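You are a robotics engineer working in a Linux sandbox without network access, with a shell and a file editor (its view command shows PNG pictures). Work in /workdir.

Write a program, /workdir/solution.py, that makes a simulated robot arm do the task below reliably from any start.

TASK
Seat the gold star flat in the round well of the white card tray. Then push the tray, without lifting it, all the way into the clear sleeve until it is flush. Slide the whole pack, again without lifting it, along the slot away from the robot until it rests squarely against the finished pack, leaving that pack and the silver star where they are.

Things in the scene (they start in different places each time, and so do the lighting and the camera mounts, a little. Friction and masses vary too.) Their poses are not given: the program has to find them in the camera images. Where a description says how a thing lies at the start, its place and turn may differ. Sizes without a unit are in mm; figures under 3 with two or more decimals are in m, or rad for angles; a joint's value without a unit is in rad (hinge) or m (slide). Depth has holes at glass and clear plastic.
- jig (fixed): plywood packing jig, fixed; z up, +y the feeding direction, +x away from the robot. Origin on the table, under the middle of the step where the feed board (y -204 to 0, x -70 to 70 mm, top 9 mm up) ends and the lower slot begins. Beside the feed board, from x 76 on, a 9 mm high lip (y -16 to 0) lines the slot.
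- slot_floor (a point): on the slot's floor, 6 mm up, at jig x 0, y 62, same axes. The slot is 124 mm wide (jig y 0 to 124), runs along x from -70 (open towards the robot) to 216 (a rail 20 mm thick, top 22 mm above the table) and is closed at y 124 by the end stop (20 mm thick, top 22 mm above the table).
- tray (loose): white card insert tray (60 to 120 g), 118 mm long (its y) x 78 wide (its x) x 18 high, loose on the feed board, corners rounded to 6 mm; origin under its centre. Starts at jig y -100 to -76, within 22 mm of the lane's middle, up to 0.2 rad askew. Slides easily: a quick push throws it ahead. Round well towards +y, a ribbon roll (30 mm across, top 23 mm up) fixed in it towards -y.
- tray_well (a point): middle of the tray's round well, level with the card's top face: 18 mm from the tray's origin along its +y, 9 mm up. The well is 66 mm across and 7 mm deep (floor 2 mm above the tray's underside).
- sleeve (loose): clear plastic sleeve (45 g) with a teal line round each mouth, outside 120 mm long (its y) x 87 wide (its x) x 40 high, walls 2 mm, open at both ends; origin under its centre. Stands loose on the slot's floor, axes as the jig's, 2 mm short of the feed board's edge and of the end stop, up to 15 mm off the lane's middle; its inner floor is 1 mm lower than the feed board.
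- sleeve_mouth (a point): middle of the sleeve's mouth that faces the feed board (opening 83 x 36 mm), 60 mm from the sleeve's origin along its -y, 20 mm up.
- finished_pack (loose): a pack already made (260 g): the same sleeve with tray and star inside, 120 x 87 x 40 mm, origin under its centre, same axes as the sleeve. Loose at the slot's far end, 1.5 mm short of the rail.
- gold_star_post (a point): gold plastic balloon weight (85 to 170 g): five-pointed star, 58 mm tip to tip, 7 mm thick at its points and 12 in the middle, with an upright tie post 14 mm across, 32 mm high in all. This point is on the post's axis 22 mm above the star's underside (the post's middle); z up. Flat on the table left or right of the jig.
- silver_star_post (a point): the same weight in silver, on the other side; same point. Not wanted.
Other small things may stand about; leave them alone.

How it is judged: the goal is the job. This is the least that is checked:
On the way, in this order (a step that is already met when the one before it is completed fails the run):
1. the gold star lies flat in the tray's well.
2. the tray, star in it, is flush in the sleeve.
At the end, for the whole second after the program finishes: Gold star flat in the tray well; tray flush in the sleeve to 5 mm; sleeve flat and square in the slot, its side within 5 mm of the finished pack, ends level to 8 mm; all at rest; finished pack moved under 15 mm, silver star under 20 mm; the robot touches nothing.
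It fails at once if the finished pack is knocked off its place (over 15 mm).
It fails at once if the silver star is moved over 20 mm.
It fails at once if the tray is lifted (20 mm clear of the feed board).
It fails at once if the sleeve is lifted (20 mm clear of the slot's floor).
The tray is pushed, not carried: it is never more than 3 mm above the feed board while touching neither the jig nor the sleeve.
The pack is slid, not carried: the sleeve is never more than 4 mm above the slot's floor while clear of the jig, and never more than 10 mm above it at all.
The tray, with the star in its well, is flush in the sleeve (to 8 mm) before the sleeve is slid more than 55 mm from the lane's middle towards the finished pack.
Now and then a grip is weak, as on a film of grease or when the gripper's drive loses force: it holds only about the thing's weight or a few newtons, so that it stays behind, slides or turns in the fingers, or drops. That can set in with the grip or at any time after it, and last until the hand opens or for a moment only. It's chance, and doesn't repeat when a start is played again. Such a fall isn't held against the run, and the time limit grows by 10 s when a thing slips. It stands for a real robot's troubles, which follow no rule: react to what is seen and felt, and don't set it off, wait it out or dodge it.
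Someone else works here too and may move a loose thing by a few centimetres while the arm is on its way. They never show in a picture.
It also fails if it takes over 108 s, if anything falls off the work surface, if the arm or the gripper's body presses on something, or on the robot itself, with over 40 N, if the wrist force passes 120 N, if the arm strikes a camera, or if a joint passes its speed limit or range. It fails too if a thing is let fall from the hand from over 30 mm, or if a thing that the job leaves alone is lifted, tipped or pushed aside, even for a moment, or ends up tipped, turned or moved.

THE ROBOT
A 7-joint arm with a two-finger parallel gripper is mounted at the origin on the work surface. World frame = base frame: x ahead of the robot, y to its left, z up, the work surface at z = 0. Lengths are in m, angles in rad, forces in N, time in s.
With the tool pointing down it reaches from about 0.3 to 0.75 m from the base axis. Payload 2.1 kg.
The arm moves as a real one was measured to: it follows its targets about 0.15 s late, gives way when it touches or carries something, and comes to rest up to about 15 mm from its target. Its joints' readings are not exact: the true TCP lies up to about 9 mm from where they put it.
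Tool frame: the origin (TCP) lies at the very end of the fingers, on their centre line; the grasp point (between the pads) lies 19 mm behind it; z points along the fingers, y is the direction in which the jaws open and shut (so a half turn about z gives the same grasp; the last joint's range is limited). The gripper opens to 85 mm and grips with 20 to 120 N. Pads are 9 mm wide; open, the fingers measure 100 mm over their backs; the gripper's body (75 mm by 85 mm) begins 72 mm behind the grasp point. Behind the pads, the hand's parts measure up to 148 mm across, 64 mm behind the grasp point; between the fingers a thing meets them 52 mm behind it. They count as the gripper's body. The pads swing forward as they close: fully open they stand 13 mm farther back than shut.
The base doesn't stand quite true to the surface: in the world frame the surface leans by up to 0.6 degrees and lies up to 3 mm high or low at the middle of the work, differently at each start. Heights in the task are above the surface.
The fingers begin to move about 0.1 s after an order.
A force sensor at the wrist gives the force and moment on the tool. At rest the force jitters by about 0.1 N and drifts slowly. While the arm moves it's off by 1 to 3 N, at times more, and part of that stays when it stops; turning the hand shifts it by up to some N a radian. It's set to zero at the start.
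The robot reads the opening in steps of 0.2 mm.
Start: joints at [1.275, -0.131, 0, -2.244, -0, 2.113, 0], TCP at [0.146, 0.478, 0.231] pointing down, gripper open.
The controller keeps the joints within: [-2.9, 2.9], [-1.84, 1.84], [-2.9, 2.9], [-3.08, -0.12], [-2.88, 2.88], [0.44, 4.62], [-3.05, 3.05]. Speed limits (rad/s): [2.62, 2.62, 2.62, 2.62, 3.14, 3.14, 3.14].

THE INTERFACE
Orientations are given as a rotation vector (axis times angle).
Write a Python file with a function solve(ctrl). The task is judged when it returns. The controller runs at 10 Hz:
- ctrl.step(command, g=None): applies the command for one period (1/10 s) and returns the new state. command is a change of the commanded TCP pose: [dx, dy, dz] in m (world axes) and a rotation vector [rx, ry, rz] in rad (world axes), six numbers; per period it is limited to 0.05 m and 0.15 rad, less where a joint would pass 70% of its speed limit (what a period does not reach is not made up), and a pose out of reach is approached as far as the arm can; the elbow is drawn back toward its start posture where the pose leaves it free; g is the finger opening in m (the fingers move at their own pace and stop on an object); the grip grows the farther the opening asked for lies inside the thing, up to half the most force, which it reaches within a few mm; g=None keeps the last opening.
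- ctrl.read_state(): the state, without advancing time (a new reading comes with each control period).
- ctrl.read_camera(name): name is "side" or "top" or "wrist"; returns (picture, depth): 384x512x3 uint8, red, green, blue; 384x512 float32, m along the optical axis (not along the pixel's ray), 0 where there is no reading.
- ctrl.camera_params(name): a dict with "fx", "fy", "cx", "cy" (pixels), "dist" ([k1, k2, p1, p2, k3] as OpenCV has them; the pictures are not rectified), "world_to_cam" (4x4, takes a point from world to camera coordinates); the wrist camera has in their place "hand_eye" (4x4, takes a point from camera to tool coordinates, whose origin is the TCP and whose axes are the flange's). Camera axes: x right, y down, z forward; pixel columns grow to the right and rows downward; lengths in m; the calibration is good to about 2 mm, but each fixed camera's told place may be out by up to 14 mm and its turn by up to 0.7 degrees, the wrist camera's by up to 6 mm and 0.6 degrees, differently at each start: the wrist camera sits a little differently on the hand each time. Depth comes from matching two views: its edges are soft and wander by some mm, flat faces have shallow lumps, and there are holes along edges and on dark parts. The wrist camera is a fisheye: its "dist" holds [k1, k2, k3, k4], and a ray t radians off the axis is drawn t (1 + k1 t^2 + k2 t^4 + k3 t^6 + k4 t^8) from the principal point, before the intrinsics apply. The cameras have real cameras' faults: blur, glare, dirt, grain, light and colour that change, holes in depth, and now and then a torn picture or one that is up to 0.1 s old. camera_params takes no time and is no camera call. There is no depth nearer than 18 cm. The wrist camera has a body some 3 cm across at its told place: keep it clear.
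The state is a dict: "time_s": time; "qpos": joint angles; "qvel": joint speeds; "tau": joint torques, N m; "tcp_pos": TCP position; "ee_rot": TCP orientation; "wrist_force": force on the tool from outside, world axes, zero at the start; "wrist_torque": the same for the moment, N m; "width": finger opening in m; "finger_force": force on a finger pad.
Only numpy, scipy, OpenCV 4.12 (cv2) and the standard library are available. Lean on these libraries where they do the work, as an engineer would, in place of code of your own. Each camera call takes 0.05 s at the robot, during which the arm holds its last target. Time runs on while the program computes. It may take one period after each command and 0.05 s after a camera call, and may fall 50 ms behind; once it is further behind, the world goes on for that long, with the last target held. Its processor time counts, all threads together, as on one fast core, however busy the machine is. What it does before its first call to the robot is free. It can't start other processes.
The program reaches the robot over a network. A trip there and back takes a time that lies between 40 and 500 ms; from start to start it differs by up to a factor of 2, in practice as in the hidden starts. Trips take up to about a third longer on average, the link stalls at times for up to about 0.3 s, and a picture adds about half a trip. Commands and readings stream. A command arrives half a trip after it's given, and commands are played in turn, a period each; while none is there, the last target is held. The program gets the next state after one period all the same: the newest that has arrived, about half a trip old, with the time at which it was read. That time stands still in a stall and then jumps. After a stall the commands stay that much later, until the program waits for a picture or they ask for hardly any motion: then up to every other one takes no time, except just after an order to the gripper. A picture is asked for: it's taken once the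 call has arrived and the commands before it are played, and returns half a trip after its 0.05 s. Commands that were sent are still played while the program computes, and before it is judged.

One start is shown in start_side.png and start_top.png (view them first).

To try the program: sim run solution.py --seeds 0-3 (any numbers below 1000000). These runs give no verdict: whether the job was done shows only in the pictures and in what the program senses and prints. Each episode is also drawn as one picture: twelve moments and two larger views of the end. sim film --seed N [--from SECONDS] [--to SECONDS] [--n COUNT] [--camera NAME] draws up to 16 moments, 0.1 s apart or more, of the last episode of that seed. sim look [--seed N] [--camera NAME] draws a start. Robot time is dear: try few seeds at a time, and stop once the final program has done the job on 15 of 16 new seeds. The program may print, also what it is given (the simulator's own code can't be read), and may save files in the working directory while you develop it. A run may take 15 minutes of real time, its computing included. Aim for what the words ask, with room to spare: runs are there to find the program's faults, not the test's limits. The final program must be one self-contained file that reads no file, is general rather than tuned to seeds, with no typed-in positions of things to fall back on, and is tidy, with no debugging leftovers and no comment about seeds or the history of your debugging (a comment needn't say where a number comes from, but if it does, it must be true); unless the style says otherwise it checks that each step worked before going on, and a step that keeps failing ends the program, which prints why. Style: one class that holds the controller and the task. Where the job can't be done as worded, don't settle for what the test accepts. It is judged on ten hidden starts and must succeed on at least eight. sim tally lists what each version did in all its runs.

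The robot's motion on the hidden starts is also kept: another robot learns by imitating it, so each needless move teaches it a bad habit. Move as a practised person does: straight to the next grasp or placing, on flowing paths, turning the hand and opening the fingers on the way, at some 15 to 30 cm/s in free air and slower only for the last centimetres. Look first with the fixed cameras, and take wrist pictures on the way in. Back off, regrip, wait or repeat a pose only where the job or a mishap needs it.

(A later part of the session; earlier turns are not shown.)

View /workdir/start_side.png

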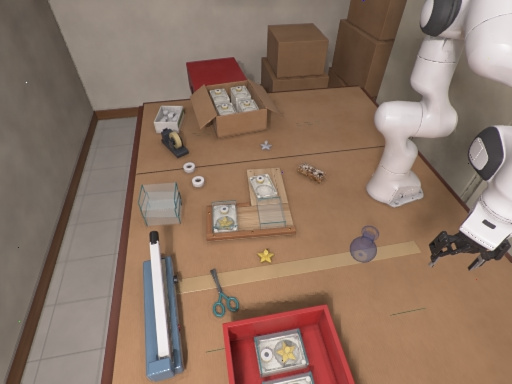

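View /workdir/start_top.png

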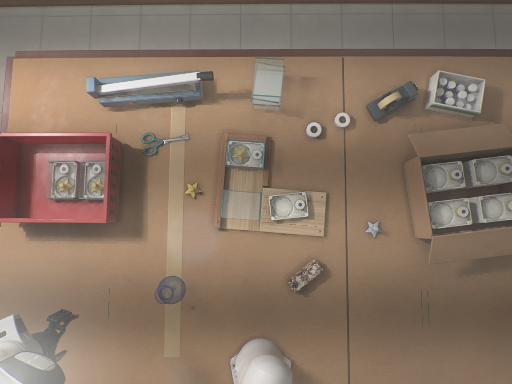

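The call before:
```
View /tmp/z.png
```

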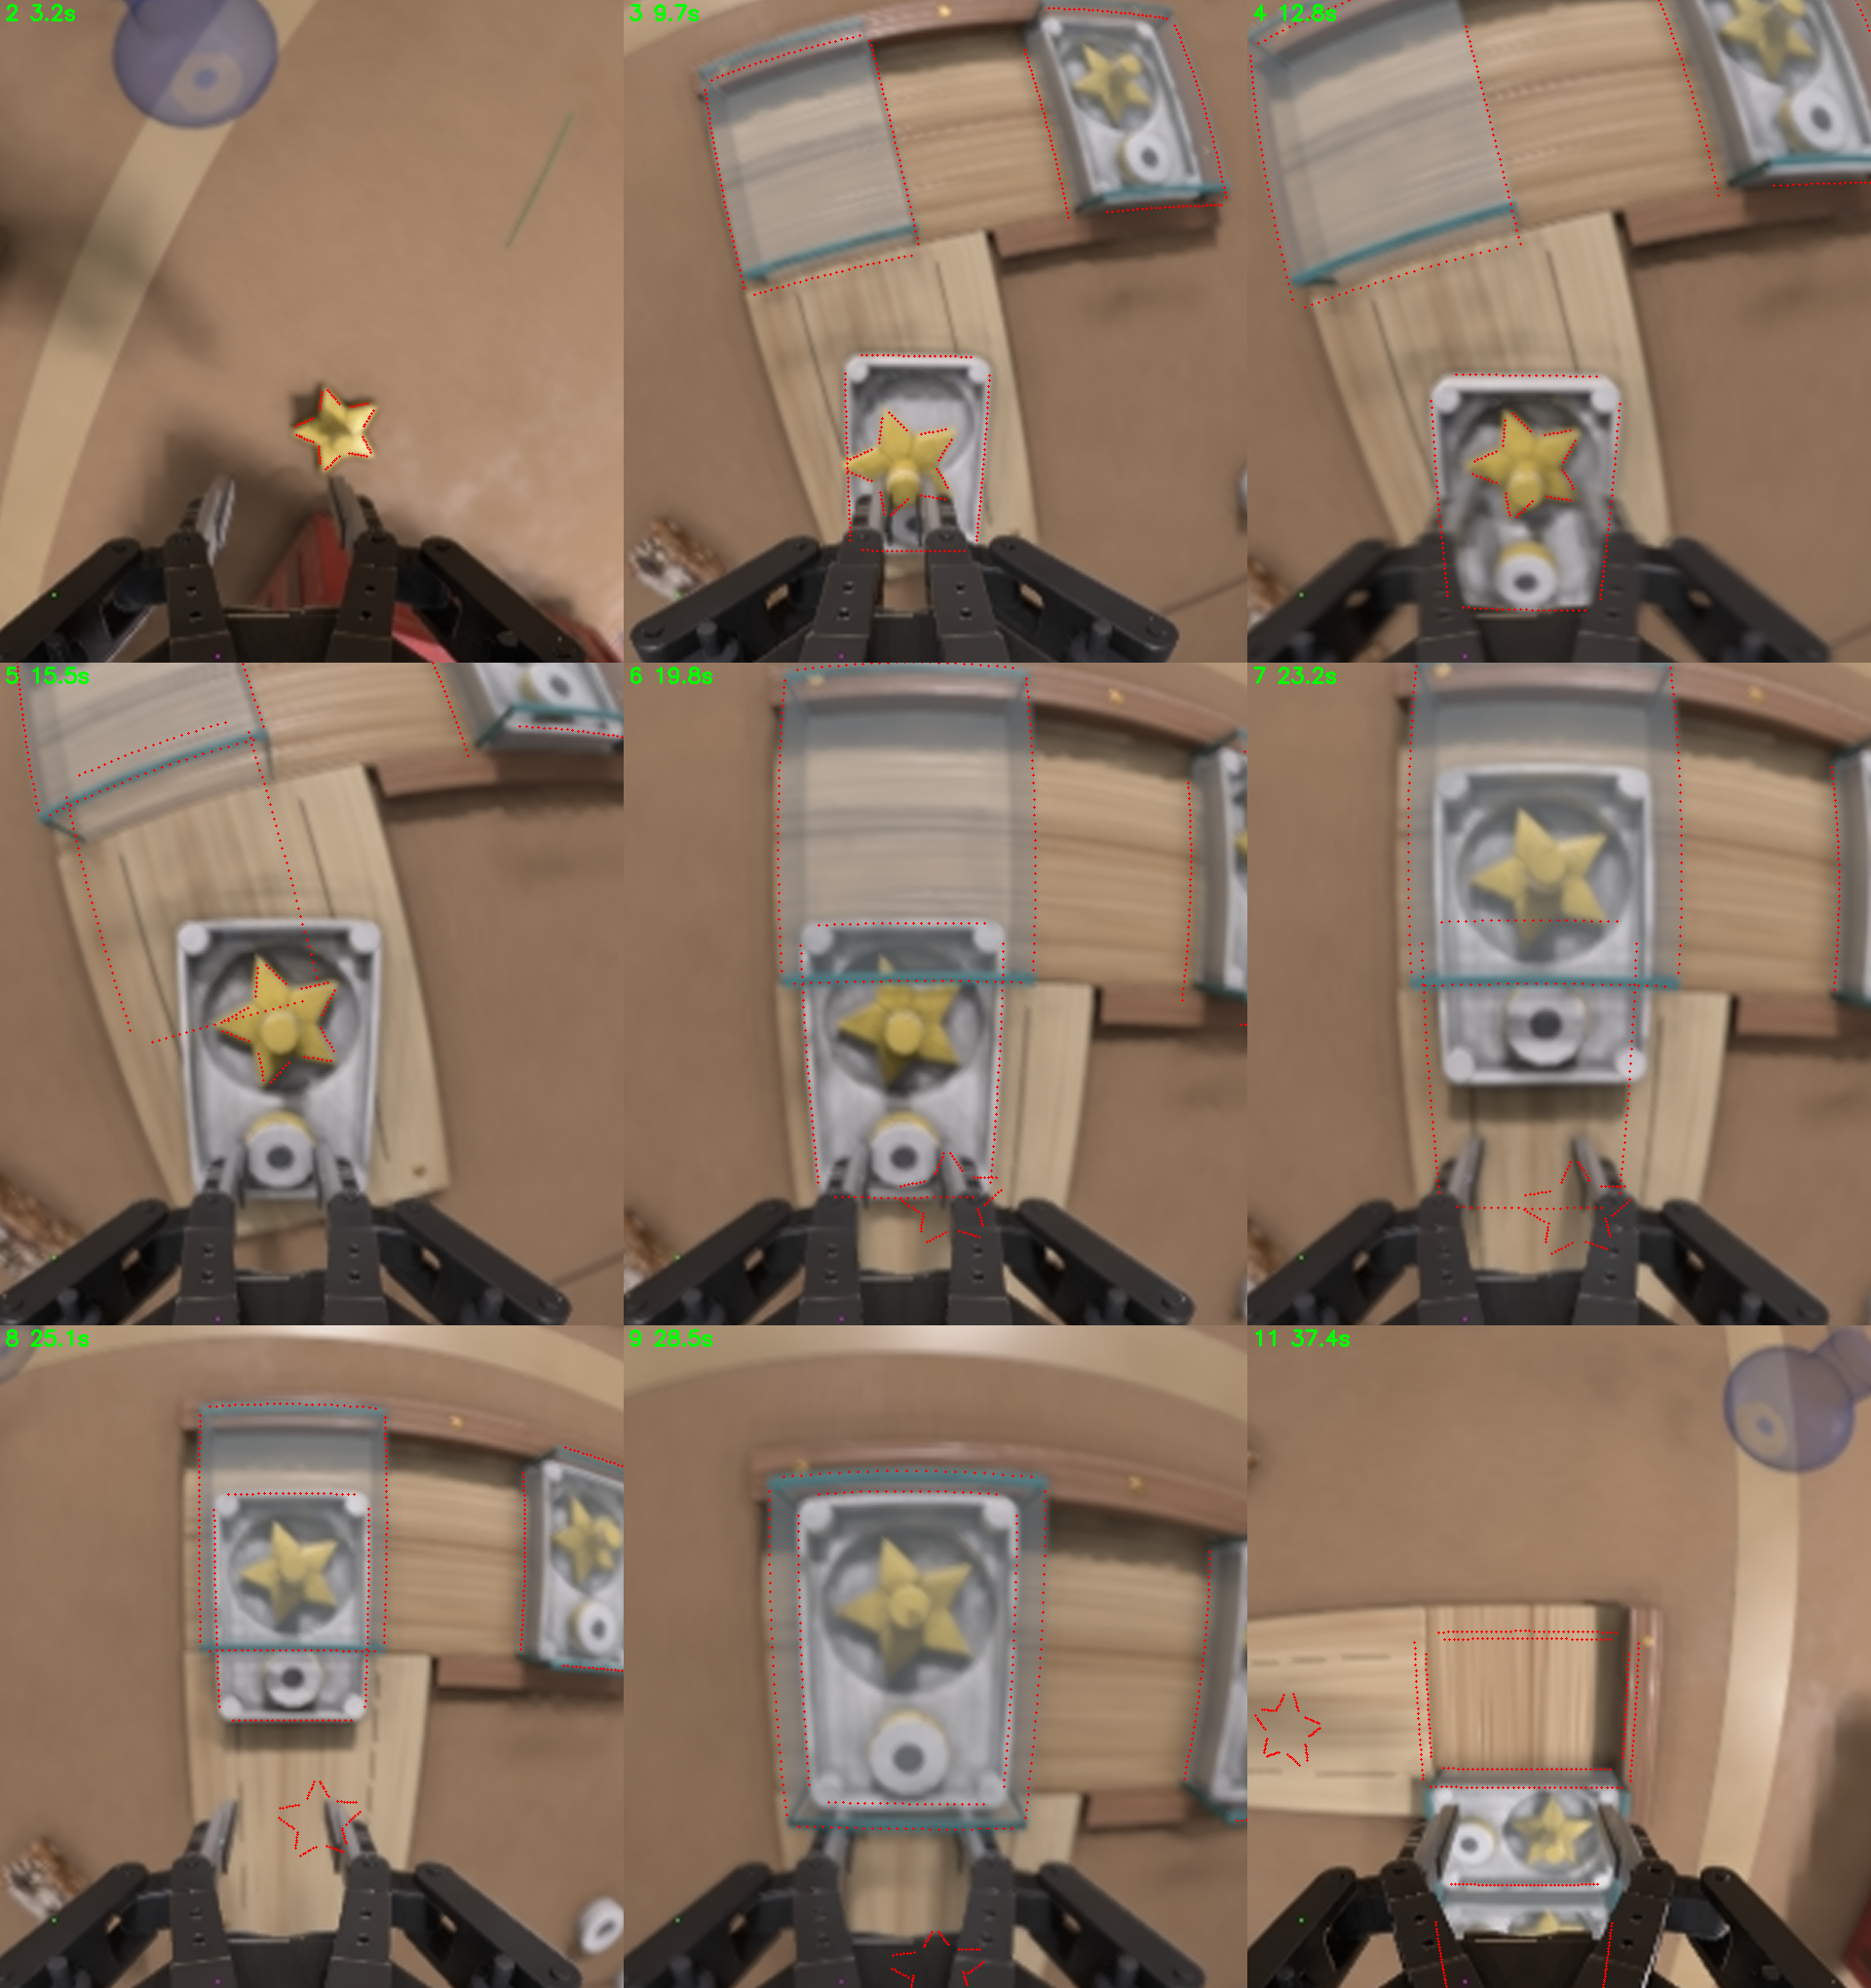

